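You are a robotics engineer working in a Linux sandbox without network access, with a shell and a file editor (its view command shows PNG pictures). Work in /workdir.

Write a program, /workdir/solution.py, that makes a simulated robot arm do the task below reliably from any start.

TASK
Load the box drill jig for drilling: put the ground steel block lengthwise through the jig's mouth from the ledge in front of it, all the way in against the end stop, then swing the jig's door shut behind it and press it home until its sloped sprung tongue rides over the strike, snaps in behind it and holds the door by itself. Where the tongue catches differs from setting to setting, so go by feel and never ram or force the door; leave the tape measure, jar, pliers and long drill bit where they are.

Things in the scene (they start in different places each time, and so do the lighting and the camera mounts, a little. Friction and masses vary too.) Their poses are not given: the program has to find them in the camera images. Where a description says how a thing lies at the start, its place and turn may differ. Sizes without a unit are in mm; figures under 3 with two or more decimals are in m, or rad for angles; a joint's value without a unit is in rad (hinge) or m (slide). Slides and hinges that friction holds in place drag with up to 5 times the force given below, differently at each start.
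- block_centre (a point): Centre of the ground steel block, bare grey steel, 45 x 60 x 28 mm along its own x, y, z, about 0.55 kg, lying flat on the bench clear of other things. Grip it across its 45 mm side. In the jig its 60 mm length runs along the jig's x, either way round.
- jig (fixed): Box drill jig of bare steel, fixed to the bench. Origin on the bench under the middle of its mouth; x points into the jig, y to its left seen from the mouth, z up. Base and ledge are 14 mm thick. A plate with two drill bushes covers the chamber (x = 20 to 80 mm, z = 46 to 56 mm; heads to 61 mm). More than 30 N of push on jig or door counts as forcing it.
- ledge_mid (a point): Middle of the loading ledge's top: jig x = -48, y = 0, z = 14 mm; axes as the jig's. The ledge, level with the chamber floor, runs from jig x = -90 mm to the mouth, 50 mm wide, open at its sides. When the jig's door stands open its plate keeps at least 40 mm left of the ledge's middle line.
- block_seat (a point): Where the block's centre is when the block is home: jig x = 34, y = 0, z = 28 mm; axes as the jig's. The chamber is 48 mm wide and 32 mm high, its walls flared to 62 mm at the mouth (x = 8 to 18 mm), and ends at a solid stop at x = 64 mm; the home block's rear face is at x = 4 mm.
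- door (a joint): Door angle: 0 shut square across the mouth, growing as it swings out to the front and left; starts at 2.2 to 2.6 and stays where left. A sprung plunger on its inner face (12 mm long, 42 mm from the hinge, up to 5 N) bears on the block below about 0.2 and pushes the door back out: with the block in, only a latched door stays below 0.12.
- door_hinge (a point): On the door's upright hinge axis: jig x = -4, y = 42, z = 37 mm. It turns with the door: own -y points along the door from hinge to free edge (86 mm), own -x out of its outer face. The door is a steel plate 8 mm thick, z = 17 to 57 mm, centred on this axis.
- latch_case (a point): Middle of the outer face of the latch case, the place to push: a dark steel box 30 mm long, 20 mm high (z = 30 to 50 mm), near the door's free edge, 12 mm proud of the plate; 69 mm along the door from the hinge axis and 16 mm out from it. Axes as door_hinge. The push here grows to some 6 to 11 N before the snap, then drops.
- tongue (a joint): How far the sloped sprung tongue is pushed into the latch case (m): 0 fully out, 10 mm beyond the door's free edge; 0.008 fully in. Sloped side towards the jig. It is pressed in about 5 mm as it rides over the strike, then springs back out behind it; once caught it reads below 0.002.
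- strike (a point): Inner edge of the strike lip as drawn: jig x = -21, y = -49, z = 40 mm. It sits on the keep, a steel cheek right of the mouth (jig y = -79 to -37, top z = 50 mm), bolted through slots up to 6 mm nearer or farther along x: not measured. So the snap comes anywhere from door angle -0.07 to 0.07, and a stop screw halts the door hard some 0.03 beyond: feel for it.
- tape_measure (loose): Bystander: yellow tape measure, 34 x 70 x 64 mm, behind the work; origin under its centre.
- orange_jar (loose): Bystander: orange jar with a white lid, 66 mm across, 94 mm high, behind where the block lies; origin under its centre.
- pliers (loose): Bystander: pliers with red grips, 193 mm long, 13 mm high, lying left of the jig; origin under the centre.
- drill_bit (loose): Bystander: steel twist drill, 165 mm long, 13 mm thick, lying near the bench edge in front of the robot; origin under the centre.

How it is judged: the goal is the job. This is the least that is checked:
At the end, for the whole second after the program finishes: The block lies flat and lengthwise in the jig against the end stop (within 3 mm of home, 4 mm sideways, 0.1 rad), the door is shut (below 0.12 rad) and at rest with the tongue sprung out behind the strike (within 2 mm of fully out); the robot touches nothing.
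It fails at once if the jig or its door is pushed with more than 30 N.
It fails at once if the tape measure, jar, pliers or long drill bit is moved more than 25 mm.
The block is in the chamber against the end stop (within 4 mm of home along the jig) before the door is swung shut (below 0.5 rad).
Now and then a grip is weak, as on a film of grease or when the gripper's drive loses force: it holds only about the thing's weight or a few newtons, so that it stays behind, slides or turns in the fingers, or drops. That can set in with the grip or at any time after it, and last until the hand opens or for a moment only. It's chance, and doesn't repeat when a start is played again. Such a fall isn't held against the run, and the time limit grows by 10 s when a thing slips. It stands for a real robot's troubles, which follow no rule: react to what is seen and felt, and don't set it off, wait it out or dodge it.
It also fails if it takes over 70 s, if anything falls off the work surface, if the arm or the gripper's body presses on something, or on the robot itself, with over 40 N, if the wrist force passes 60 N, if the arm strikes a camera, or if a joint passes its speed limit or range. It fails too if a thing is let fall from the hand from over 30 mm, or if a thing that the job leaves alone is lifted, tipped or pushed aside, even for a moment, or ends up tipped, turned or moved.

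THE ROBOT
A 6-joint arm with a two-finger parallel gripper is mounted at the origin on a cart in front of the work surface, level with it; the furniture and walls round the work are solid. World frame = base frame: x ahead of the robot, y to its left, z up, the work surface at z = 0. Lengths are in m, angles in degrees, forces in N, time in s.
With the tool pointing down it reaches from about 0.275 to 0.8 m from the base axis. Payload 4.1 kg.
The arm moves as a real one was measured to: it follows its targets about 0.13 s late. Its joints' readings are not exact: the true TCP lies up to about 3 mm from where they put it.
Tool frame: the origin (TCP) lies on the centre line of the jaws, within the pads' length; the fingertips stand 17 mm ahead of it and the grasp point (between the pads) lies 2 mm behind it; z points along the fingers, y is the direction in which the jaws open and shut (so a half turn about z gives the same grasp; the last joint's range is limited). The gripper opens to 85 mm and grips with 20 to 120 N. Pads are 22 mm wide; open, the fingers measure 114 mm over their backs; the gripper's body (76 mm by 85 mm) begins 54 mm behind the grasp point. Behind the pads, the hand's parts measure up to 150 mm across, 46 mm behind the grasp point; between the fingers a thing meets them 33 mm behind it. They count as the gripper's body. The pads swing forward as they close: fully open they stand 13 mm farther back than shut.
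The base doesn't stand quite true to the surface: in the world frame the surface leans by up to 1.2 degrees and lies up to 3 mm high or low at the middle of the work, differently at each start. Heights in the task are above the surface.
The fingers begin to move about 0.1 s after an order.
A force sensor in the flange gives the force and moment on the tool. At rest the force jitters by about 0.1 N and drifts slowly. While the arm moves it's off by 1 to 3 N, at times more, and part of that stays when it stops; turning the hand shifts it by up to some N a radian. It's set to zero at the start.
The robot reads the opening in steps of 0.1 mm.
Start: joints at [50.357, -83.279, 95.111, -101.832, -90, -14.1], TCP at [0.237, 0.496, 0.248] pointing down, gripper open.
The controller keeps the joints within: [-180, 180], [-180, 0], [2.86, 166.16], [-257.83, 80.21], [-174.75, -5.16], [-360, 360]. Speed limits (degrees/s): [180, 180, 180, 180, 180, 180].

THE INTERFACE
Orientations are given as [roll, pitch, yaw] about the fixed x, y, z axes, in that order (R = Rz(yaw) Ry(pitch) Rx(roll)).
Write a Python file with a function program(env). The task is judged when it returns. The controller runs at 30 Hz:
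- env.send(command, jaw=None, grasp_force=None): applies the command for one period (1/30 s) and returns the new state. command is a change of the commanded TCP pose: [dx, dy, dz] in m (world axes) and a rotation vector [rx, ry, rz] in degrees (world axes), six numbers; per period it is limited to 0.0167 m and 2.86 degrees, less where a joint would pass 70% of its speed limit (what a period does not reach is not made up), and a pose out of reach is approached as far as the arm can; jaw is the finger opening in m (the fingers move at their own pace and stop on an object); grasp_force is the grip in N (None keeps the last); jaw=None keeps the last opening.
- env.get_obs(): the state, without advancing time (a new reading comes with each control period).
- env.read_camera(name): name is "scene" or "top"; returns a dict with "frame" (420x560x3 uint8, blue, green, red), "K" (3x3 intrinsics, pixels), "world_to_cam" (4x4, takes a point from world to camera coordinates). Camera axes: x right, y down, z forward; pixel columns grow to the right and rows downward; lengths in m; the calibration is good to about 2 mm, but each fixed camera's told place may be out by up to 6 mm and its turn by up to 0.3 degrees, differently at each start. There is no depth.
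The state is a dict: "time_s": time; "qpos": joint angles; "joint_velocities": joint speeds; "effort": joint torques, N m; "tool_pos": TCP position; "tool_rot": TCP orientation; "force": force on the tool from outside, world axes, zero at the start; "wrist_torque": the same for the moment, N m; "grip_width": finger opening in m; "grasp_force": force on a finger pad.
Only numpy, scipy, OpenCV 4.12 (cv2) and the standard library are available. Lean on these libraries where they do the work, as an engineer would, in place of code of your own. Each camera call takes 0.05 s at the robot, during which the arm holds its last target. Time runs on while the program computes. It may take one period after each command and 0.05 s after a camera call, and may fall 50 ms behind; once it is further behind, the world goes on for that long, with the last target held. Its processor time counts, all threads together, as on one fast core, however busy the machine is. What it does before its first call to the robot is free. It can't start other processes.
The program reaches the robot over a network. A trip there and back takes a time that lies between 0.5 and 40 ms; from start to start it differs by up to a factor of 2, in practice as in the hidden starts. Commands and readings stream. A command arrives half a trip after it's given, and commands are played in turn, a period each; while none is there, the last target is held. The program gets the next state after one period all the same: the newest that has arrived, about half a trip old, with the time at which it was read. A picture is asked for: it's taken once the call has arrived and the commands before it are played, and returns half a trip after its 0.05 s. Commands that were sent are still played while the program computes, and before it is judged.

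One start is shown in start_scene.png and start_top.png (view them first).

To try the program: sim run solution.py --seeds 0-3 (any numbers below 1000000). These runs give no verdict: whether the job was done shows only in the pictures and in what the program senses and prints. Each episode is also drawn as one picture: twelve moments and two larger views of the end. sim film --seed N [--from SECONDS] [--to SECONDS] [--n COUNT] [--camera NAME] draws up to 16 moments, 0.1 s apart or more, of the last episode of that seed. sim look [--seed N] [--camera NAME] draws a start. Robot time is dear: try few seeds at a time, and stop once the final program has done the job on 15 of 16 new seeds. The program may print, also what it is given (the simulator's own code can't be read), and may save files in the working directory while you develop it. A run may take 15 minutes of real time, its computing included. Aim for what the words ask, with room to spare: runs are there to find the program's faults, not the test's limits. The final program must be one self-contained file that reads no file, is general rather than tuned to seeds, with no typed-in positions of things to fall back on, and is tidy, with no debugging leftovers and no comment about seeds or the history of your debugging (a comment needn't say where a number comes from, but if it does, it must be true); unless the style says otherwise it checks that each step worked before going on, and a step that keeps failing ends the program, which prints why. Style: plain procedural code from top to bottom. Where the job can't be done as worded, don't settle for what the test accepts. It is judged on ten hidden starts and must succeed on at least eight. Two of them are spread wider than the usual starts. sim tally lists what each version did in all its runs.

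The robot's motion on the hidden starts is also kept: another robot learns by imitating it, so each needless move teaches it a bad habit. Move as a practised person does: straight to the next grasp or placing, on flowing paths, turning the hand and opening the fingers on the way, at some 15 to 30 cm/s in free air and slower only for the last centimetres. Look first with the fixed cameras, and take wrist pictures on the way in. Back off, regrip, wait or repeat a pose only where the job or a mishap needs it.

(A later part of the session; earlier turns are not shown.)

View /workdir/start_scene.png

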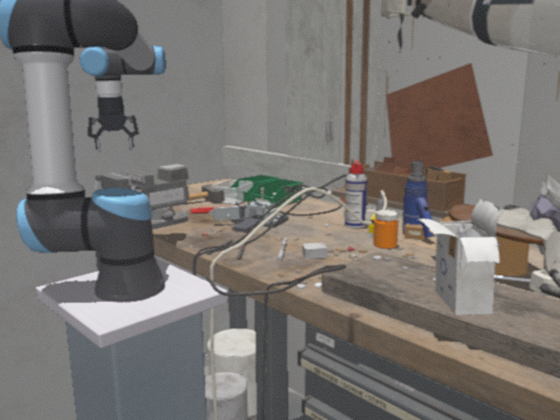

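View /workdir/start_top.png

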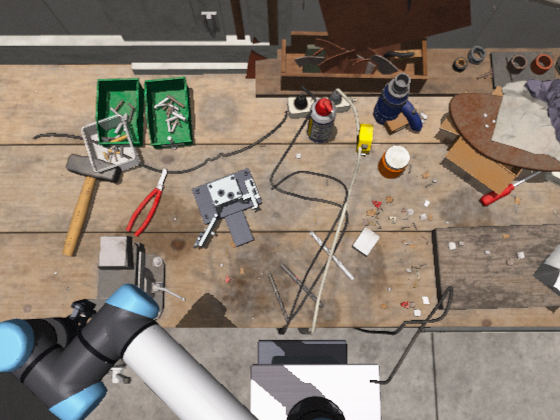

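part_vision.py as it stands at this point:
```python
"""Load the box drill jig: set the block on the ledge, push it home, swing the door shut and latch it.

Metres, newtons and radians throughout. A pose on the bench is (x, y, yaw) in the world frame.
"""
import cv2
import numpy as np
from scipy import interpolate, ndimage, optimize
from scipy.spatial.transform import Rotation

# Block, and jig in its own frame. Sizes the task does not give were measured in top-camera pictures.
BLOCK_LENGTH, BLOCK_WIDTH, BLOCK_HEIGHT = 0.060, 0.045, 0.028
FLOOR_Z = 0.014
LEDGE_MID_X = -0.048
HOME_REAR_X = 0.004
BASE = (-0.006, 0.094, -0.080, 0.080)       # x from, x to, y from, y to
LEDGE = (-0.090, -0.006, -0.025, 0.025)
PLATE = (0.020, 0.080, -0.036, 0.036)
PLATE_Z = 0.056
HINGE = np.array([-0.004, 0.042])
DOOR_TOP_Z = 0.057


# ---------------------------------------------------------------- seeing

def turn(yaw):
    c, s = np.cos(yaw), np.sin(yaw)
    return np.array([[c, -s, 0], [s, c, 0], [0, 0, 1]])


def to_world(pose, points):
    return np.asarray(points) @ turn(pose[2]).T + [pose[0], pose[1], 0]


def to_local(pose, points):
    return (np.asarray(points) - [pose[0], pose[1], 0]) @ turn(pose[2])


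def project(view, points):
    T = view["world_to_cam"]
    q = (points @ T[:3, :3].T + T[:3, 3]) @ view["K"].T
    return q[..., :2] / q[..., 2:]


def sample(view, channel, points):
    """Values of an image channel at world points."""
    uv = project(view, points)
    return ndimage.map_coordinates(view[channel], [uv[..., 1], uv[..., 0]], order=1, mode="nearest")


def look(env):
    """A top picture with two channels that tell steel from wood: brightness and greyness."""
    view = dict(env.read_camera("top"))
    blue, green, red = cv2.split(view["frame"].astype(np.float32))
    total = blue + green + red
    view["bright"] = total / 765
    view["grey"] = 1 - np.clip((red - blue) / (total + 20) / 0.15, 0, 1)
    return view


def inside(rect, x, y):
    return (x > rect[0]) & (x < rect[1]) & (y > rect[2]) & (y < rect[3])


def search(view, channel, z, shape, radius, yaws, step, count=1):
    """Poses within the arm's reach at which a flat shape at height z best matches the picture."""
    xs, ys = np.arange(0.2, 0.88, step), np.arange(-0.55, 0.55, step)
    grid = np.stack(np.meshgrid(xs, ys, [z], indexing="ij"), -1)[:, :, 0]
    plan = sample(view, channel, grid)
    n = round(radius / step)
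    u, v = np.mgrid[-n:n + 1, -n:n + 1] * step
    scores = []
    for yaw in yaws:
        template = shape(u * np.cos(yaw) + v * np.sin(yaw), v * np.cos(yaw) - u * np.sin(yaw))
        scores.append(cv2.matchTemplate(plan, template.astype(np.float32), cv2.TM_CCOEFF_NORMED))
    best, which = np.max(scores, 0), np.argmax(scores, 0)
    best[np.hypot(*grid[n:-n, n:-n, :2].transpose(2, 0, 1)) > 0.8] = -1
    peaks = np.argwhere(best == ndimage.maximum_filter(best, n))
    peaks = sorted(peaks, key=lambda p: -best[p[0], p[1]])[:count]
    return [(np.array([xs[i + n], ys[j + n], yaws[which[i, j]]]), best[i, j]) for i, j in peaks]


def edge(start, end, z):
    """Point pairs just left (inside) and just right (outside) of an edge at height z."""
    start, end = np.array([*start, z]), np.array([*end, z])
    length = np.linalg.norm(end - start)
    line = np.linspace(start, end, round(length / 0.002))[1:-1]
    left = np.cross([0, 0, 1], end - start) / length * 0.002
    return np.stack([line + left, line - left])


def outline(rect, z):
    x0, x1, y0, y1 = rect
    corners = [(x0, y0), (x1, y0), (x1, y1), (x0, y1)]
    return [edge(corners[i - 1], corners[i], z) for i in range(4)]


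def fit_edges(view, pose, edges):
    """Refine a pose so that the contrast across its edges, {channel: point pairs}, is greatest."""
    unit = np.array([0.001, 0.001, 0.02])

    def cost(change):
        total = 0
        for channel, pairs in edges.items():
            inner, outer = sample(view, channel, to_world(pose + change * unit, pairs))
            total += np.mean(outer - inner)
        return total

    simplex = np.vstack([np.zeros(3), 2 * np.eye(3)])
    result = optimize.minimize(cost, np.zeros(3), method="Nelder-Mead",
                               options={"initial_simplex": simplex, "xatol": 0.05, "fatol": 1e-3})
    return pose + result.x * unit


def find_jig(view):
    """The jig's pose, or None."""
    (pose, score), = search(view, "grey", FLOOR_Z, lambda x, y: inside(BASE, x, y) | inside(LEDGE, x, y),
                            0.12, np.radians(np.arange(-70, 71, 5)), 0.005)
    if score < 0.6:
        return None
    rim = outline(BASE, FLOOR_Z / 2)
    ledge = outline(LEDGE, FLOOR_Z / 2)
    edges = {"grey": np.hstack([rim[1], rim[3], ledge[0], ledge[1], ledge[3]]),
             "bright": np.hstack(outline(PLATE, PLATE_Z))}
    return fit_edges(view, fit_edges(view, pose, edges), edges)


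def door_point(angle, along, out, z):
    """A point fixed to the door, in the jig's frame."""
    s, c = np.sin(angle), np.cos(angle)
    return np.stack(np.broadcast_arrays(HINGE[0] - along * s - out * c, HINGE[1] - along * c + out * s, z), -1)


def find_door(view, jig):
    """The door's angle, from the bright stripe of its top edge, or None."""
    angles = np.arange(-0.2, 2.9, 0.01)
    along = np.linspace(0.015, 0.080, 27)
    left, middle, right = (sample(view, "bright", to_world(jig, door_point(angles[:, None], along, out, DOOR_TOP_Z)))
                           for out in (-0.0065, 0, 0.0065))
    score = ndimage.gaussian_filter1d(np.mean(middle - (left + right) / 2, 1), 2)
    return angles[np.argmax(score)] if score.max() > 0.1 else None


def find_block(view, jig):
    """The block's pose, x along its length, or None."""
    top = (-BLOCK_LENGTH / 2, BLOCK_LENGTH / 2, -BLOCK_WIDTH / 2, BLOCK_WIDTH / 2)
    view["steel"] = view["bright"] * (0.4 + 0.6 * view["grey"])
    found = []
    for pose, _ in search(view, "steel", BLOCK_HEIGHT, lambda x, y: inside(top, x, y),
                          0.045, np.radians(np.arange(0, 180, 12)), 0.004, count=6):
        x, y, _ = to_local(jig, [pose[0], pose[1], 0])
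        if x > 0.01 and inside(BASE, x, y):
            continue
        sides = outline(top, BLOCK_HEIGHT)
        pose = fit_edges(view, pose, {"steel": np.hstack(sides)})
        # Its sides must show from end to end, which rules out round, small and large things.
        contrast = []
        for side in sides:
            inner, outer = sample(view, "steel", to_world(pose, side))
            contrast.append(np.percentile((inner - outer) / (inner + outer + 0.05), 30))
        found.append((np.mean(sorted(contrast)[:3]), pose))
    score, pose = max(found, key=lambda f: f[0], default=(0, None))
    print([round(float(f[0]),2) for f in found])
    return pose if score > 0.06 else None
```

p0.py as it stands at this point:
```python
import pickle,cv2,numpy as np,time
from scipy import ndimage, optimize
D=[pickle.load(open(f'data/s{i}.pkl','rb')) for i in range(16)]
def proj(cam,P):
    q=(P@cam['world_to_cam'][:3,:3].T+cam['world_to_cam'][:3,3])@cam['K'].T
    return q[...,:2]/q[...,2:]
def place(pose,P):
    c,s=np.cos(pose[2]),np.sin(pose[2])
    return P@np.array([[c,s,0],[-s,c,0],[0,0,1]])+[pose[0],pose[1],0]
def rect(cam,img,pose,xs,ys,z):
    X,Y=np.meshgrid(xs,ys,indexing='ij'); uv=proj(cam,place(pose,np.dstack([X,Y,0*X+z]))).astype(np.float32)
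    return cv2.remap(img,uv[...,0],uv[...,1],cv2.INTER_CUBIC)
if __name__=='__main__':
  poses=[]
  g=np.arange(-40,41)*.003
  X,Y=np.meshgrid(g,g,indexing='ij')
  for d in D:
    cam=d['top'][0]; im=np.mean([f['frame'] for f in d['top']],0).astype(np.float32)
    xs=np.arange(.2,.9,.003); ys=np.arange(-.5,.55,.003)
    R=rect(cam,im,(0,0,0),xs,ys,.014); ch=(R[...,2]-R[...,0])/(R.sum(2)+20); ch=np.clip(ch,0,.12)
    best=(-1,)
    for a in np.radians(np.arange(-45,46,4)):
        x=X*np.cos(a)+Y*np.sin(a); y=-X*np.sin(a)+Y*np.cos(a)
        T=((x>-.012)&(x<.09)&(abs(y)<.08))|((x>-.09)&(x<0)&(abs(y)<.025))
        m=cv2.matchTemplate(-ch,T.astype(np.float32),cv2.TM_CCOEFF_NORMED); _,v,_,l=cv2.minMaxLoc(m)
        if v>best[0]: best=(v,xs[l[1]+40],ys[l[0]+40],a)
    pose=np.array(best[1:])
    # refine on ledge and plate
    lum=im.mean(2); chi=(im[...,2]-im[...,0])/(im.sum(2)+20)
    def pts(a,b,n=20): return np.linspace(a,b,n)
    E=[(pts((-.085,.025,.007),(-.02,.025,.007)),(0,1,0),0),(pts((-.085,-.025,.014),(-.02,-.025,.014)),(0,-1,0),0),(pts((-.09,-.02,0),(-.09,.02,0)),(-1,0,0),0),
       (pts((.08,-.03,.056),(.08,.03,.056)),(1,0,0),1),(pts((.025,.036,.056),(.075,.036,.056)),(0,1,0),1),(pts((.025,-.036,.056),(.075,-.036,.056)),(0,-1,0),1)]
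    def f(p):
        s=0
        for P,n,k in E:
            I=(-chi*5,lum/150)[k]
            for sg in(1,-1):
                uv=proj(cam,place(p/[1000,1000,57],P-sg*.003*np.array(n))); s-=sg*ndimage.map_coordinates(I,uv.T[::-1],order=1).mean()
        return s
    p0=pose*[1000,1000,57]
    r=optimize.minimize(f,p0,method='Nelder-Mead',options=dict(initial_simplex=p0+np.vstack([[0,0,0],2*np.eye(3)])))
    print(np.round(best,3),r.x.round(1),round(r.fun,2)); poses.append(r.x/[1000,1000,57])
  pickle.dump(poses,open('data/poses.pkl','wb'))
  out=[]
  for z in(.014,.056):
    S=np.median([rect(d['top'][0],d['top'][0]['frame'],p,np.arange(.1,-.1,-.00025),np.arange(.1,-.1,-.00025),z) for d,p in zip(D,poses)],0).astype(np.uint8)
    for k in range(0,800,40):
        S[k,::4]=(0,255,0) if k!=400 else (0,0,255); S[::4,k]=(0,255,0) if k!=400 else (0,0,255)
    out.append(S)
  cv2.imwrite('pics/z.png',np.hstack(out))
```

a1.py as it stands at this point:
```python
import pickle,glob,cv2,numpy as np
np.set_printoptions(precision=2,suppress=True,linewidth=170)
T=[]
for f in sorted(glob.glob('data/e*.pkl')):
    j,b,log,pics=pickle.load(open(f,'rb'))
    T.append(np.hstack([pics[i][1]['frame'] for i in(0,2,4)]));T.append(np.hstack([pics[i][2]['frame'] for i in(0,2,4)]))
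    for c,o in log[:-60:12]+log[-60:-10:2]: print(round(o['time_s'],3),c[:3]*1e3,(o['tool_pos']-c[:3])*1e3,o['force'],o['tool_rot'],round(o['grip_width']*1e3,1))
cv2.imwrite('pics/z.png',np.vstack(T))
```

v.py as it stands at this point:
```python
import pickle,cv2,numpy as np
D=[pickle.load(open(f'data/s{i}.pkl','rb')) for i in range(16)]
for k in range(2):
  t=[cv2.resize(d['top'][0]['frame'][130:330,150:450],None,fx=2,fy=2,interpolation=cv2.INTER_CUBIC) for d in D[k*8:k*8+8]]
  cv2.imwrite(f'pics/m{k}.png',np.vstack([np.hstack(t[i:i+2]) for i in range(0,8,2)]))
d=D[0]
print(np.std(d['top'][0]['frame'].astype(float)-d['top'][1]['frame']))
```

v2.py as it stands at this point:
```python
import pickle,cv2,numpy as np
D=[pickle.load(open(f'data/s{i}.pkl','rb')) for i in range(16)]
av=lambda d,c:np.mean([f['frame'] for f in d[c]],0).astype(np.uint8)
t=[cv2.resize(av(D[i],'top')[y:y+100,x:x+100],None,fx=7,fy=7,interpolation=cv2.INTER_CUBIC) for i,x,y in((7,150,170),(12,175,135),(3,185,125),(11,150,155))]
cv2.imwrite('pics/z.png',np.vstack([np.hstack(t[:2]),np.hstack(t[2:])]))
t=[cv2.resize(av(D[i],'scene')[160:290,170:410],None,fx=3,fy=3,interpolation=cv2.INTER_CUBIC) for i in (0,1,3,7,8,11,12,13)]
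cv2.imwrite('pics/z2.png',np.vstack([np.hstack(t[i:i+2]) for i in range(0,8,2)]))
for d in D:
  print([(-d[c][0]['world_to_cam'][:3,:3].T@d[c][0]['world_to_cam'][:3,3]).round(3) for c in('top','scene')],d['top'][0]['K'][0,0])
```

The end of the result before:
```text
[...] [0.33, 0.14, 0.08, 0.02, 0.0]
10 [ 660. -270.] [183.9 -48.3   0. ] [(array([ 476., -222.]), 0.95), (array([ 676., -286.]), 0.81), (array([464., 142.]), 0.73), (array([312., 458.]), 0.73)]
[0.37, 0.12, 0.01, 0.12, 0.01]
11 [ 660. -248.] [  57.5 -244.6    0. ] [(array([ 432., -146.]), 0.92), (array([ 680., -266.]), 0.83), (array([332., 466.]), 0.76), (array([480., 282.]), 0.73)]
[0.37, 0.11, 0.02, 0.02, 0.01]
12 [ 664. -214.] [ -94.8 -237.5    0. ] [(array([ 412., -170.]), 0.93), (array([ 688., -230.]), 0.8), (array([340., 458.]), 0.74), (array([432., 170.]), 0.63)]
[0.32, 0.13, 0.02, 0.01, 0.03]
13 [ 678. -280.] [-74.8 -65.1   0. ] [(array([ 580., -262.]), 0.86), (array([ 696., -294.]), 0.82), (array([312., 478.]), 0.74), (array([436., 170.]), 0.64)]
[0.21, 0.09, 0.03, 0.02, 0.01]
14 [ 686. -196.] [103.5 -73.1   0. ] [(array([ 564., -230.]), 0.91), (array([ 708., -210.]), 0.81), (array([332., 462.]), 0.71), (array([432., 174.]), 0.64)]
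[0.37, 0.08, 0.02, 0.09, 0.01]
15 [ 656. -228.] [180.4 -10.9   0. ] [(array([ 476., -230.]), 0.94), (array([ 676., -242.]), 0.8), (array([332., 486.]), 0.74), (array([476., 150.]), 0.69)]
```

```bash
cd /workdir; cat > solution.py <<'E'
"""Load the box drill jig: set the block on the ledge, push it home, swing the door shut and latch it.

The top camera finds the jig, door and block. Its mounting error is taken out by sighting the blue
cap on the robot's wrist on the way down. The ledge, the end stop and the latch are found by feel.

Metres, newtons and radians throughout. A pose on the bench is (x, y, yaw) in the world frame.
A hand pose is (x, y, z, yaw, lean), lean being a roll about the tool's x axis from straight down.
"""
from types import SimpleNamespace

import cv2
import numpy as np
from scipy import interpolate, ndimage, optimize
from scipy.spatial.transform import Rotation

# The block, and the jig in its own frame. Sizes the task does not give were measured in pictures.
BLOCK_LENGTH, BLOCK_WIDTH, BLOCK_HEIGHT = 0.060, 0.045, 0.028
BASE = (-0.006, 0.094, -0.080, 0.080)       # x from, x to, y from, y to
LEDGE = (-0.090, -0.006, -0.025, 0.025)
PLATE = (0.020, 0.080, -0.036, 0.036)
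FLOOR_Z, PLATE_Z, DOOR_TOP_Z = 0.014, 0.056, 0.057
LEDGE_MID_X, HOME_REAR_X = -0.048, 0.004
HINGE = (-0.004, 0.042)
LATCH_ALONG, LATCH_OUT = 0.067, 0.016       # where the latch case is pushed, from the hinge
LATCHED_BELOW = 0.12

# The hand.
TIP = 0.017                                 # fingertips ahead of the TCP
PAD_HALF, FINGER_THICK = 0.011, 0.012
LINKAGE_ROOM = 0.074                        # needed beside the upright hand, along the jaws
CAP_HEIGHT, CAP_RADIUS = 0.297, 0.038       # the wrist's blue cap, on the tool axis behind the TCP
GRASP_Z = 0.024                             # TCP above the underside of the held block
GRIP_FORCE = 25

# Motion.
PERIOD = 1 / 30
FAST, CREEP, ACCELERATION = 0.28, 0.005, 0.6
TRAVEL = np.array([1, 1, 1, 0.22, 0.22])    # path length per unit change of a hand pose
TRIES = 4


class Failed(Exception):
    """The job cannot go on; the message says why."""


# ---------------------------------------------------------------- geometry

def turn(yaw):
    c, s = np.cos(yaw), np.sin(yaw)
    return np.array([[c, -s, 0], [s, c, 0], [0, 0, 1]])


def to_world(pose, points):
    return np.asarray(points) @ turn(pose[2]).T + [pose[0], pose[1], 0]


def to_local(pose, points):
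    return (np.asarray(points) - [pose[0], pose[1], 0]) @ turn(pose[2])


def nearest_yaw(yaw, to):
    """Of the yaws half a turn apart that give the same grasp, the one nearest to another."""
    return to + (yaw - to + np.pi / 2) % np.pi - np.pi / 2


def inside(rect, x, y):
    return (x > rect[0]) & (x < rect[1]) & (y > rect[2]) & (y < rect[3])


def door_point(angle, along, out, z):
    """A point fixed to the door, in the jig's frame."""
    s, c = np.sin(angle), np.cos(angle)
    return np.stack(np.broadcast_arrays(HINGE[0] - along * s - out * c, HINGE[1] - along * c + out * s, z), -1)


# ---------------------------------------------------------------- seeing

def look(env):
    """A top picture, with channels that tell steel and the wrist's cap from wood."""
    view = dict(env.read_camera("top"))
    blue, green, red = cv2.split(view["frame"].astype(np.float32))
    total = blue + green + red
    view["bright"] = total / 765
    view["blue"] = (blue - red) / (total + 20)
    view["grey"] = np.clip(1 + view["blue"] / 0.15, 0, 1)
    view["steel"] = view["bright"] * (0.4 + 0.6 * view["grey"])
    return view


def project(view, points):
    T = view["world_to_cam"]
    q = (points @ T[:3, :3].T + T[:3, 3]) @ view["K"].T
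    return q[..., :2] / q[..., 2:]


def back_project(view, pixels, z):
    """Where the rays through pixels meet the level plane at height z."""
    T = np.linalg.inv(view["world_to_cam"])
    rays = np.insert(pixels, 2, 1, axis=-1) @ (T[:3, :3] @ np.linalg.inv(view["K"])).T
    return T[:3, 3] + rays * (z - T[2, 3]) / rays[..., 2:]


def sample(view, channel, points):
    """Values of an image channel at world points."""
    uv = project(view, points)
    return ndimage.map_coordinates(view[channel], [uv[..., 1], uv[..., 0]], order=1, mode="nearest")


def search(view, channel, z, shape, radius, yaws, step, count):
    """The (pose, score)s within the arm's reach at which a flat shape at height z best matches."""
    xs, ys = np.arange(0.2, 0.9, step), np.arange(-0.55, 0.55, step)
    grid = np.stack(np.meshgrid(xs, ys, [z], indexing="ij"), -1)[:, :, 0]
    plan = sample(view, channel, grid)
    n = round(radius / step)
    u, v = np.mgrid[-n:n + 1, -n:n + 1] * step
    scores = []
    for yaw in yaws:
        template = shape(u * np.cos(yaw) + v * np.sin(yaw), v * np.cos(yaw) - u * np.sin(yaw))
        scores.append(cv2.matchTemplate(plan, template.astype(np.float32), cv2.TM_CCOEFF_NORMED))
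    best, which = np.max(scores, 0), np.argmax(scores, 0)
    best[np.linalg.norm(grid[n:-n, n:-n, :2], axis=-1) > 0.85] = -1
    peaks = np.argwhere(best == ndimage.maximum_filter(best, n))
    peaks = sorted(peaks, key=lambda p: -best[p[0], p[1]])[:count]
    return [(np.array([xs[i + n], ys[j + n], yaws[which[i, j]]]), best[i, j]) for i, j in peaks]


def outline(rect, z):
    """For each side of a rectangle (near, right, far, left), point pairs just inside and outside it."""
    x0, x1, y0, y1 = rect
    corners = np.array([(x0, y0, z), (x1, y0, z), (x1, y1, z), (x0, y1, z)])
    sides = []
    for start, end in zip(np.roll(corners, 1, 0), corners):
        length = np.linalg.norm(end - start)
        line = np.linspace(start, end, round(length / 0.002))[1:-1]
        inward = np.cross([0, 0, 1], end - start) / length * 0.002
        sides.append(np.stack([line + inward, line - inward]))
    return sides


def fit_edges(view, pose, edges):
    """Refine a pose so that the contrast across its edges, {channel: point pairs}, is greatest."""
    unit = np.array([0.001, 0.001, 0.02])

    def cost(change):
        total = 0
        for channel, pairs in edges.items():
            inner, outer = sample(view, channel, to_world(pose + change * unit, pairs))
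            total += np.mean(outer - inner)
        return total

    options = {"initial_simplex": np.vstack([np.zeros(3), 2 * np.eye(3)]), "xatol": 0.05, "fatol": 1e-3}
    return pose + optimize.minimize(cost, np.zeros(3), method="Nelder-Mead", options=options).x * unit


def find_jig(view):
    """The jig's pose, from the outlines of its dark base and ledge and its bright bush plate."""
    (pose, score), = search(view, "grey", FLOOR_Z, lambda x, y: inside(BASE, x, y) | inside(LEDGE, x, y),
                            0.12, np.radians(np.arange(-70, 71, 5)), 0.005, 1)
    if score < 0.6:
        raise Failed("the jig is not to be seen")
    base, ledge = outline(BASE, FLOOR_Z / 2), outline(LEDGE, FLOOR_Z / 2)
    edges = {"grey": np.hstack([base[1], base[3], ledge[0], ledge[1], ledge[3]]),
             "bright": np.hstack(outline(PLATE, PLATE_Z))}
    return fit_edges(view, fit_edges(view, pose, edges), edges)


def find_door(view, jig):
    """The door's angle, from the bright stripe of its top edge."""
    angles, along = np.arange(-0.2, 2.9, 0.01), np.linspace(0.015, 0.080, 27)
    stripe = [to_world(jig, door_point(angles[:, None], along, out, DOOR_TOP_Z)) for out in (-0.0065, 0, 0.0065)]
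    inner, middle, outer = sample(view, "bright", np.array(stripe))
    score = ndimage.gaussian_filter1d(np.mean(middle - (inner + outer) / 2, 1), 2)
    if score.max() < 0.08:
        raise Failed("the door is not to be seen")
    return angles[np.argmax(score)]


def find_bystanders(view):
    """Points on the bench covered by the two tall bystanders, the orange jar and the yellow tape measure."""
    mask = cv2.inRange(cv2.cvtColor(view["frame"], cv2.COLOR_BGR2HSV), (7, 180, 45), (36, 255, 255))
    mask = cv2.morphologyEx(mask, cv2.MORPH_OPEN, np.ones((3, 3), np.uint8))
    return back_project(view, np.argwhere(mask)[:, ::-1].astype(float), 0)


def find_block(view, jig, bystanders):
    """The block's pose, x along its length, and the height of what it lies on."""
    top = (-BLOCK_LENGTH / 2, BLOCK_LENGTH / 2, -BLOCK_WIDTH / 2, BLOCK_WIDTH / 2)
    found = []
    for pose, match in search(view, "steel", BLOCK_HEIGHT, lambda x, y: inside(top, x, y),
                              0.045, np.radians(np.arange(0, 180, 12)), 0.004, 6):
        x, y, _ = to_local(jig, [pose[0], pose[1], 0])
        is_jig = x > 0.01 and inside(BASE, x, y)
        is_lid = np.sum(np.linalg.norm(bystanders[:, :2] - pose[:2], axis=1) < 0.045) > 10
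        if is_jig or is_lid:
            continue
        floor = FLOOR_Z if inside(LEDGE, x, y) else 0
        sides = outline(top, floor + BLOCK_HEIGHT)
        pose = fit_edges(view, pose, {"steel": np.hstack(sides)})
        # A block's sides show from end to end; those of round, smaller or larger things do not.
        contrast = []
        for side in sides:
            inner, outer = sample(view, "steel", to_world(pose, side))
            contrast.append(np.percentile((inner - outer) / (inner + outer + 0.05), 30))
        found.append((match * np.mean(sorted(contrast)[:3]), pose, floor))
    score, pose, floor = max(found, key=lambda f: f[0], default=(0, None, 0))
    if score < 0.11:
        raise Failed("the block is not to be seen lying flat")
    return pose, floor


def sight_wrist(arm):
    """The shift (x, y, 0) from where the top camera puts things near the hand to where the arm finds them."""
    before = arm.state["tool_pos"]
    view = look(arm.env)
    arm.state = arm.env.get_obs()
    axis = Rotation.from_euler("xyz", arm.state["tool_rot"], degrees=True).apply([0, 0, 1])
    cap = (before + arm.state["tool_pos"]) / 2 - CAP_HEIGHT * axis
    bearings, radii = np.radians(np.arange(0, 360, 5)), np.arange(0.015, 0.060, 0.0005)
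    spokes = np.stack([np.cos(bearings), np.sin(bearings), 0 * bearings], -1)
    blue = sample(view, "blue", cap + spokes[:, None] * radii[:, None])
    rim = spokes[:, :2] * radii[np.argmax(blue < 0.7 * np.median(blue[:, 0]), 1), None]
    fit = optimize.least_squares(lambda centre: np.linalg.norm(rim - centre, axis=1) - CAP_RADIUS,
                                 np.zeros(2), loss="soft_l1", f_scale=0.001)
    if np.median(np.abs(fit.fun)) > 0.003:
        raise Failed("the wrist's cap is not to be seen")
    return np.append(-fit.x, 0)


# ---------------------------------------------------------------- moving

def hand(frame, point, yaw, lean=0):
    """The hand pose with the TCP at a point given in the frame of a thing on the bench."""
    return np.array([*to_world(frame, point), yaw, lean])


def step(arm, target, jaw=None):
    """Command one period's move to a hand pose."""
    old, new = (Rotation.from_euler("xz", [np.pi + pose[4], pose[3]]) for pose in (arm.target, target))
    command = [*(target - arm.target)[:3], *(new * old.inv()).as_rotvec(degrees=True)]
    arm.state = arm.env.send(command, jaw=jaw, grasp_force=GRIP_FORCE)
    arm.speed = np.linalg.norm((target - arm.target) * TRAVEL) / PERIOD
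    arm.target = np.array(target)
    arm.forces.append(arm.state["force"])


def hold(arm, periods, jaw=None):
    for _ in range(periods):
        step(arm, arm.target, jaw)


def force(arm, periods):
    """The force on the tool, averaged over the last periods."""
    return np.mean(arm.forces[-periods:], 0)


def curve(*corners):
    """Hand poses along a path that rounds off its corners."""
    degree = min(2, len(corners) - 1)
    knots = np.pad(np.linspace(0, 1, len(corners) - degree + 1), degree, mode="edge")
    return interpolate.BSpline(knots, np.array(corners), degree)(np.linspace(0, 1, 200))


def follow(arm, path, speed=FAST, end_speed=0, jaw=None, until=None):
    """Run along a path no faster than speed (one figure, or one per pose); True if until() cut it short."""
    moves = np.diff(path, axis=0) * TRAVEL
    lengths = np.linalg.norm(moves, axis=1) + 1e-9
    bend = np.linalg.norm(np.diff(moves / lengths[:, None], axis=0), axis=1) / lengths[1:]
    limit = np.minimum(speed, np.r_[arm.speed, np.sqrt(2 * ACCELERATION / (bend + 1e-9)), end_speed]) ** 2
    gain = 2 * ACCELERATION * np.r_[0, np.cumsum(lengths)]
    speeding_up = gain + np.minimum.accumulate(limit - gain)
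    slowing_down = np.minimum.accumulate((limit + gain)[::-1])[::-1] - gain
    speeds = np.sqrt(np.maximum(np.minimum(speeding_up, slowing_down), 1e-8))
    times = np.r_[0, np.cumsum(2 * lengths / (speeds[1:] + speeds[:-1]))]
    ticks = np.linspace(0, times[-1], int(times[-1] / PERIOD) + 2)[1:]
    for target in interpolate.make_interp_spline(times, path, k=1)(ticks):
        step(arm, target, jaw)
        if until and until():
            return True
    return False


def halt(arm):
    """Stop at a contact: take back the travel by which the target runs ahead of the arm."""
    step(arm, np.r_[arm.state["tool_pos"], arm.target[3:]])
    arm.speed = 0


def stand_aside(arm, view, point, jaw=None):
    """Lift the hand off to the right of a point, so that the top camera sees it, and take a picture."""
    height = 0.12
    beside = project(view, np.array([point[0] - 0.06, point[1] - 0.15, BLOCK_HEIGHT]))
    x, y, _ = back_project(view, beside, height + CAP_HEIGHT)
    up = np.r_[arm.target[:2], height, arm.target[3], 0]
    follow(arm, curve(arm.target, up, np.r_[x, y, up[2:]]), jaw=jaw)
    hold(arm, 3)
    return look(arm.env)


# ---------------------------------------------------------------- the job

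def holding(arm):
    return abs(arm.state["grip_width"] - BLOCK_WIDTH) < 0.005


def grasp_block(arm, block, floor, jig, bystanders):
    """Close the fingers across the block's width; True if they hold it."""
    # Of the two ways round, take the one with the least turning from here to the block and on to the jig.
    yaw = nearest_yaw(block[2], (arm.target[3] + nearest_yaw(jig[2], arm.target[3])) / 2)
    block = np.r_[block[:2], yaw]

    # With a tall bystander beside the jaws, come in leaning away from it and draw the block clear.
    x, y, _ = to_local(block, bystanders).T
    beside = y[(np.abs(x) < 0.025) & (np.abs(y) < LINKAGE_ROOM)]
    lean, draw = 0, 0
    if len(beside):
        nearest = beside[np.argmin(np.abs(beside))]
        draw = -np.sign(nearest) * (LINKAGE_ROOM - abs(nearest))
        lean = np.clip(-draw / 0.060, -0.3, 0.3)

    def above(height):
        return hand(block, [0, -height * np.tan(lean), floor + GRASP_Z + height], yaw, lean)

    over = above(0.15) if arm.target[2] > 0.2 else above(0.10)
    follow(arm, curve(arm.target, over, above(0.07), above(0.04)), end_speed=0.06, jaw=BLOCK_WIDTH + 0.017)
    arm.shift = sight_wrist(arm)
    block += arm.shift
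    free = force(arm, 3)
    if follow(arm, curve(arm.target, above(0.025), above(0)), 0.07, until=lambda: force(arm, 1)[2] - free[2] > 9):
        halt(arm)
        return False
    if draw:
        follow(arm, curve(arm.target, hand(block, [0, draw, floor + GRASP_Z], yaw)), 0.08)
    hold(arm, 6, jaw=0)
    for _ in range(20):
        width = arm.state["grip_width"]
        hold(arm, 2)
        if width - arm.state["grip_width"] < 0.0003:
            break
    return holding(arm)


def set_on_ledge(arm, jig, bystanders):
    """Carry the block low, round the front of the keep, and lower it until the ledge takes its weight.

    Returns the jig's pose as the arm finds it, or None if the block was lost on the way.
    """
    yaw = nearest_yaw(jig[2], arm.target[3])
    frame = jig + arm.shift
    rest_z = FLOOR_Z + GRASP_Z
    carry_z = rest_z + 0.030
    corners = [arm.target, np.r_[arm.target[:2], carry_z, arm.target[3:]]]
    if to_local(frame, arm.target[:3])[1] < -0.09:
        front = hand(frame, [-0.100, -0.070, carry_z], yaw)
        middle = (corners[-1] + front) / 2
        gap = np.linalg.norm(bystanders[:, None, :2] - np.linspace(corners[-1], front)[10:, :2], axis=-1)
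        middle[0] -= 1.5 * (0.06 - gap.min(initial=0.06))
        corners += [middle, front]
    corners += [hand(frame, [LEDGE_MID_X, 0, z], yaw) for z in (carry_z, rest_z + 0.020)]
    if follow(arm, curve(*corners), 0.22, end_speed=0.02, until=lambda: not holding(arm)):
        return None

    follow(arm, curve(arm.target, arm.target - [0, 0, 0.004, 0, 0]), 0.02, end_speed=0.02)
    frame = jig + sight_wrist(arm)
    free = force(arm, 4)
    path = curve(arm.target, *(hand(frame, [LEDGE_MID_X, 0, rest_z + z], yaw) for z in (0.011, 0.006, -0.012)))
    speed = np.interp(path[:, 2] - rest_z, [0.006, 0.012], [1.3 * CREEP, 0.018])
    touched = follow(arm, path, speed, until=lambda: force(arm, 1)[2] - free[2] > 3.5 or not holding(arm))
    halt(arm)
    return frame if touched and holding(arm) else None


def push_home(arm, jig, rise):
    """Let go, get behind the block and push it to the end stop; returns the jig's pose, refined by the stop."""
    yaw, z = arm.target[3], FLOOR_Z + 0.012 + TIP + rise

    def behind(rear_x, y=0):
        return hand(jig, [rear_x - PAD_HALF, y, z], yaw)

    def rear():
        return to_local(jig, arm.state["tool_pos"])[0] + PAD_HALF

    start_x = LEDGE_MID_X - BLOCK_LENGTH / 2 - 0.007
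    hold(arm, 6, jaw=BLOCK_WIDTH + 0.011)
    follow(arm, curve(arm.target, behind(LEDGE_MID_X - 0.005), behind(start_x)), 0.15)
    hold(arm, 9, jaw=0.008)
    free, forward, side = force(arm, 3), turn(jig[2])[:, 0], 0
    for _ in range(TRIES):
        path = curve(arm.target, behind(rear() + 0.004, side), behind(HOME_REAR_X + 0.010, side))
        # Slow while the block's nose passes the flare, and slower still as it nears the stop.
        speed = np.interp(to_local(jig, path[:, :3])[:, 0] + PAD_HALF,
                          [-0.058, -0.048, -0.038, -0.028, -0.012, -0.002],
                          [0.06, 0.014, 0.014, 0.04, 0.04, 1.2 * CREEP])
        if not follow(arm, path, speed, until=lambda: (free - force(arm, 1)) @ forward > 11):
            return None
        sideways = (force(arm, 2) - free) @ turn(jig[2])[:, 1]
        short = HOME_REAR_X - rear()
        halt(arm)
        if short < 0.007:
            return jig - np.r_[short * forward[:2], 0]
        # It binds: ease off, and give way to the side it is being pushed to.
        side += 0.002 * np.sign(sideways)
        follow(arm, curve(arm.target, behind(rear() - 0.004, side)), 0.04)
    raise Failed("the block binds in the jig's mouth")


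def latch_door(arm, jig, door, rise):
    """Get behind the door, swing it shut with the closed fingers and press until the tongue snaps in."""
    yaw, z = arm.target[3], 0.033 + TIP + rise

    def at_door(angle, gap=0, lift=0):
        fingers = PAD_HALF * abs(np.cos(angle)) + FINGER_THICK * abs(np.sin(angle))
        return hand(jig, door_point(angle, LATCH_ALONG, LATCH_OUT + fingers + gap, z + lift), yaw)

    def arc(start, end):
        return np.array([at_door(angle) for angle in np.linspace(start, end, 100)])

    back = to_local(jig, arm.target[:3]) - [0.012, 0, 0]
    over = curve(arm.target, hand(jig, back, yaw), hand(jig, [*back[:2], z + 0.055], yaw),
                 at_door(door, 0.012, 0.055), at_door(door, 0.012), at_door(door))
    follow(arm, over, 0.2, end_speed=0.06, jaw=0)
    free = force(arm, 6)
    near = min(door, 0.36)
    if follow(arm, arc(door, near), 0.13, end_speed=0.025,
              until=lambda: np.linalg.norm(force(arm, 2) - free) > 14):
        halt(arm)
        raise Failed("something stops the door from swinging")
    follow(arm, arc(near, 0.26), 0.025, end_speed=0.02)

    free, forward, pushes = force(arm, 5), turn(jig[2])[:, 0], [0]

    def snapped_or_stopped():
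        pushes.append((free - force(arm, 2)) @ forward)
        return pushes[-1] > 15 or (max(pushes) > 5 and pushes[-1] < max(pushes) - 2.5)

    speed = np.interp(np.linspace(0.26, -0.18, 100), [0.13, 0.24], [CREEP, 0.02])
    follow(arm, arc(0.26, -0.18), speed, until=snapped_or_stopped)
    halt(arm)
    away = np.r_[-0.015 * forward, 0, 0]
    follow(arm, curve(arm.target, arm.target + away, arm.target + 1.3 * away + [0, 0, 0.015, 0, 0]), 0.1, end_speed=0.1)


def load_jig(arm):
    view = look(arm.env)
    jig = find_jig(view)
    door = find_door(view, jig)
    bystanders = find_bystanders(view)

    for _ in range(TRIES):
        block, floor = find_block(view, jig, bystanders)
        if grasp_block(arm, block, floor, jig, bystanders):
            frame = set_on_ledge(arm, jig, bystanders)
            if frame is not None:
                # The bench is about true midway between block and jig: the jig has half the rise felt.
                rise = np.clip((arm.target[2] - FLOOR_Z - GRASP_Z) / 2, -0.004, 0.004)
                frame = push_home(arm, frame, rise)
            if frame is not None:
                break
        print("the block is not where the hand had it; looking for it")
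        view = stand_aside(arm, view, arm.state["tool_pos"], jaw=BLOCK_WIDTH + 0.017)
    else:
        raise Failed("the block keeps getting away")

    for _ in range(TRIES):
        latch_door(arm, frame, door, rise)
        door = find_door(stand_aside(arm, view, jig), jig)
        if door < LATCHED_BELOW:
            print(f"block home and door latched at {door:.2f} rad")
            return
        print(f"the door stands at {door:.2f} rad; pressing it again")
    raise Failed("the door does not latch")


def program(env):
    state = env.get_obs()
    arm = SimpleNamespace(env=env, state=state, speed=0, forces=[state["force"]], shift=np.zeros(3),
                          target=np.r_[state["tool_pos"], np.radians(state["tool_rot"][2]), 0])
    try:
        load_jig(arm)
    except Failed as reason:
        print("stopped:", reason)
E
cat > wrap.txt <<'E'


import pickle as _pk
_prog=program
_marks=[]
def _w(name):
    f=globals()[name]
    def g(*a,**k):
        t=_E.o['time_s']; r=f(*a,**k); _marks.append((name,t,_E.o['time_s'],None if name in('stand_aside',) else r)); return r
    globals()[name]=g
for _n in 'sight_wrist grasp_block set_on_ledge push_home latch_door stand_aside find_jig find_door find_block halt'.split(): _w(_n)
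class _E:
    log=[];pics=[];o={'time_s':0}
    def __init__(s,e): s.e=e
    def get_obs(s): return s.e.get_obs()
    def send(s,c,**k):
        o=s.e.send(c,**k); _E.o=o; _E.log.append((np.array(c),o)); return o
    def read_camera(s,n):
        p=s.e.read_camera(n); _E.pics.append((_E.o,dict(p))); return p
def program(env):
    try: _prog(_E(env))
    finally:
        n=int(abs(_E.pics[0][1]['world_to_cam'][0,3])*1e8)
        _pk.dump((_E.log,_E.pics,_marks),open('/workdir/data/r%d.pkl'%n,'wb')); print('ID',n)
E
cat > dev.sh <<'E'
cat solution.py wrap.txt > dev.py; sim run dev.py --seeds $1 > g.log; grep -v "ID \|printed:\|drawn" g.log | sed 's/peaks (.*)://'
python3 - <<'P'
import re,os
for s,n in re.findall(r'seed (\d+):.*?ID (\d+)',open('g.log').read(),re.S): os.rename(f'data/r{n}.pkl',f'data/run{s}.pkl')
P
E
cat > plot.py <<'E'
import pickle,sys,cv2,numpy as np
from solution import *
np.set_printoptions(precision=1,suppress=True,linewidth=170)
T=[]
for s in sys.argv[1:]:
    log,pics,marks=pickle.load(open(f'data/run{s}.pkl','rb'))
    jig=[m[3] for m in marks if m[0]=='find_jig'][0]
    t=np.array([o['time_s'] for c,o in log]); F=np.array([o['force'] for c,o in log])@turn(jig[2]); P=np.array([o['tool_pos'] for c,o in log])
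    W=np.array([o['grip_width'] for c,o in log]); G=np.array([o['grasp_force'] for c,o in log]); V=np.r_[0,np.linalg.norm(np.diff(P,axis=0),axis=1)/np.maximum(np.diff(t),.02)]
    im=np.full((330,1800,3),255,np.uint8); k=1800/max(t[-1],25)
    for y in range(-30,31,5): cv2.line(im,(0,165-5*y),(1800,165-5*y),(225,225,225) if y else (120,120,120))
    for x in range(0,int(t[-1])+1): cv2.putText(im,str(x),(int(x*k),325),0,.35,(0,0,0))
    for v,c in((F[:,0],(0,0,255)),(F[:,1],(0,160,0)),(F[:,2],(255,0,0)),(W*300-30,(0,0,0)),(V*50-30,(200,0,200)),(G,(0,200,230))):
        cv2.polylines(im,[np.c_[t*k,165-5*v].astype(np.int32)],False,c,1,cv2.LINE_AA)
    out=[]
    for n,a,b,r in marks:
        if not n.startswith('find'): cv2.putText(im,n,(int(a*k),12 if n not in('halt','sight_wrist') else 26),0,.4,(0,0,0))
        if n=='sight_wrist': out.append(f'shift{r[:2]*1e3}')
        if n=='halt': out.append(f'halt{to_local(jig,P[np.searchsorted(t,a)])*1e3}')
    print(s,*out); cv2.putText(im,'seed '+s,(5,60),0,.6,(0,0,0)); T.append(im)
cv2.imwrite('pics/z.png',np.vstack(T))
E
cat > t3.py <<'E'
import pickle,time,cv2,numpy as np
from solution import *
class E:
    def __init__(s,f): s.f=f
    def read_camera(s,n): return s.f
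for i in range(16):
    d=pickle.load(open(f'data/s{i}.pkl','rb'))
    v=look(E(d['top'][0])); j=find_jig(v); B=find_bystanders(v); b,f=find_block(v,j,B)
    x,y,_=to_local(b,B).T; m=abs(x)<.025
    print(i,b.round(3),f,len(B),np.abs(y[m]).min(initial=1).round(3),np.hypot(x,y).min().round(3),B[(B[:,1]>-.16)&(B[:,1]<.1),0].min().round(3))
E
python3 t3.py && bash dev.sh 0-1 && python3 plot.py 0 1; tail -3 g.log
```

View /workdir/pics/z.png

```text
0 [ 0.543 -0.244 -0.114] 0 614 1.0 0.085 0.678
1 [ 0.524 -0.169  1.11 ] 0 616 0.132 0.132 0.694
2 [ 0.6   -0.188  1.371] 0 595 0.06 0.06 0.698
3 [ 0.398 -0.214  0.567] 0 576 1.0 0.271 0.689
4 [ 0.561 -0.129  1.514] 0 639 0.128 0.129 0.688
5 [ 0.524 -0.142  0.305] 0 553 1.0 0.105 0.697
6 [ 0.566 -0.139  0.545] 0 362 0.159 0.14 0.702
7 [ 0.443 -0.158  1.487] 0 633 1.0 0.231 0.689
8 [ 0.488 -0.205  0.325] 0 630 1.0 0.167 0.677
9 [ 0.46  -0.158  2.031] 0 608 0.364 0.215 0.702
10 [ 0.476 -0.223  0.005] 0 590 1.0 0.157 0.692
11 [ 0.43  -0.147  0.925] 0 589 0.247 0.221 0.673
12 [ 0.412 -0.168  1.77 ] 0 536 0.276 0.226 0.684
13 [ 0.581 -0.261  2.228] 0 551 0.193 0.069 0.688
14 [ 0.564 -0.229  0.88 ] 0 601 1.0 0.097 0.698
15 [ 0.475 -0.231  0.078] 0 317 1.0 0.161 0.701
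seed 0: ran (23.88 s)
   {'wrist_N': 22.44, 'joint_speed': 0.21}
    block home and door latched at -0.04 rad
seed 1: ran (23.44 s)
   {'wrist_N': 24.16, 'joint_speed': 0.28}
    block home and door latched at 0.03 rad
2 run
0 shift[-1.1  1.8] shift[-3.3  2.3] halt[-52.1   1.6  42.3] halt[-12.8   1.6  45. ] halt[-32.1 -25.1  51.9]
1 shift[ 5.7 -5.7] shift[ 4.9 -3.3] halt[-44.9  -4.7  37.6] halt[-4.9 -5.  42.5] halt[-28.4 -29.9  49.5]
seed 0 drawn, picture: /workdir/pics/film_20_0.png
seed 1 drawn, picture: /workdir/pics/film_20_1.png
2 run
```

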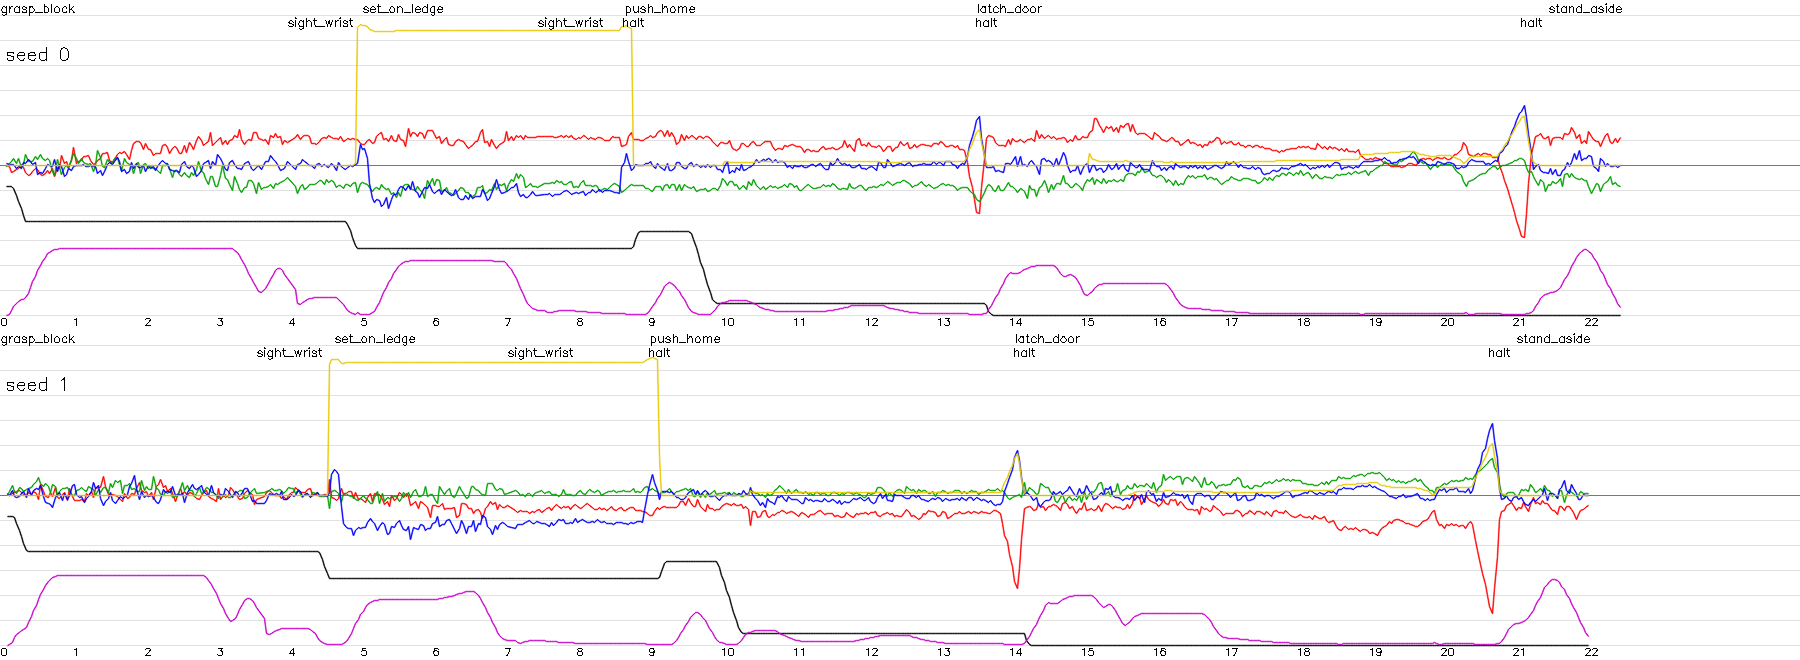

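```bash
cd /workdir; cat > plot2.py <<'E'
import pickle,sys,cv2,numpy as np
from solution import *
T=[]
for s in sys.argv[1:]:
    log,pics,marks=pickle.load(open(f'data/run{s}.pkl','rb'))
    jig=[m[3] for m in marks if m[0]=='push_home' and m[3] is not None]
    if not jig: continue
    jig=jig[-1]
    _,a,b,_=[m for m in marks if m[0]=='latch_door'][0]
    log=[l for l in log if a+2.5<l[1]['time_s']<b+.5]
    F=np.array([o['force'] for c,o in log])@turn(jig[2]); P=to_local(jig,np.array([o['tool_pos'] for c,o in log])); G=np.array([o['grasp_force'] for c,o in log])
    M=np.array([o['wrist_torque'] for c,o in log])@turn(jig[2])
    ang=-(P[:,0]+.031)/.067; i=np.argmax(ang<.3); F=F[i-5:]-F[-8:].mean(0); M=M[i-5:]-M[-8:].mean(0); G=G[i-5:]; ang=ang[i-5:]
    im=np.full((300,900,3),255,np.uint8); t=np.arange(len(F))*4.5
    for y in range(0,25,5): cv2.line(im,(0,260-12*y),(900,260-12*y),(215,215,215))
    for k in range(0,len(F),15): cv2.putText(im,'%.2f'%ang[k],(int(t[k]),295),0,.4,(0,0,0))
    for v,c in((-F[:,0],(0,0,255)),(F[:,1],(0,160,0)),(F[:,2],(255,0,0)),(G,(0,200,230)),(M[:,1]/.17,(0,0,0))):
        cv2.polylines(im,[np.c_[t,260-12*v].astype(np.int32)],False,c,1,cv2.LINE_AA)
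    cv2.putText(im,'seed '+s,(5,20),0,.6,(0,0,0)); T.append(im)
if len(T)%2: T.append(T[0]*0)
cv2.imwrite('pics/z2.png',np.vstack([np.hstack(T[i:i+2]) for i in range(0,len(T),2)]))
E
python3 plot2.py 0 1
```

View /workdir/pics/z2.png

View /workdir/pics/film_20_1.png

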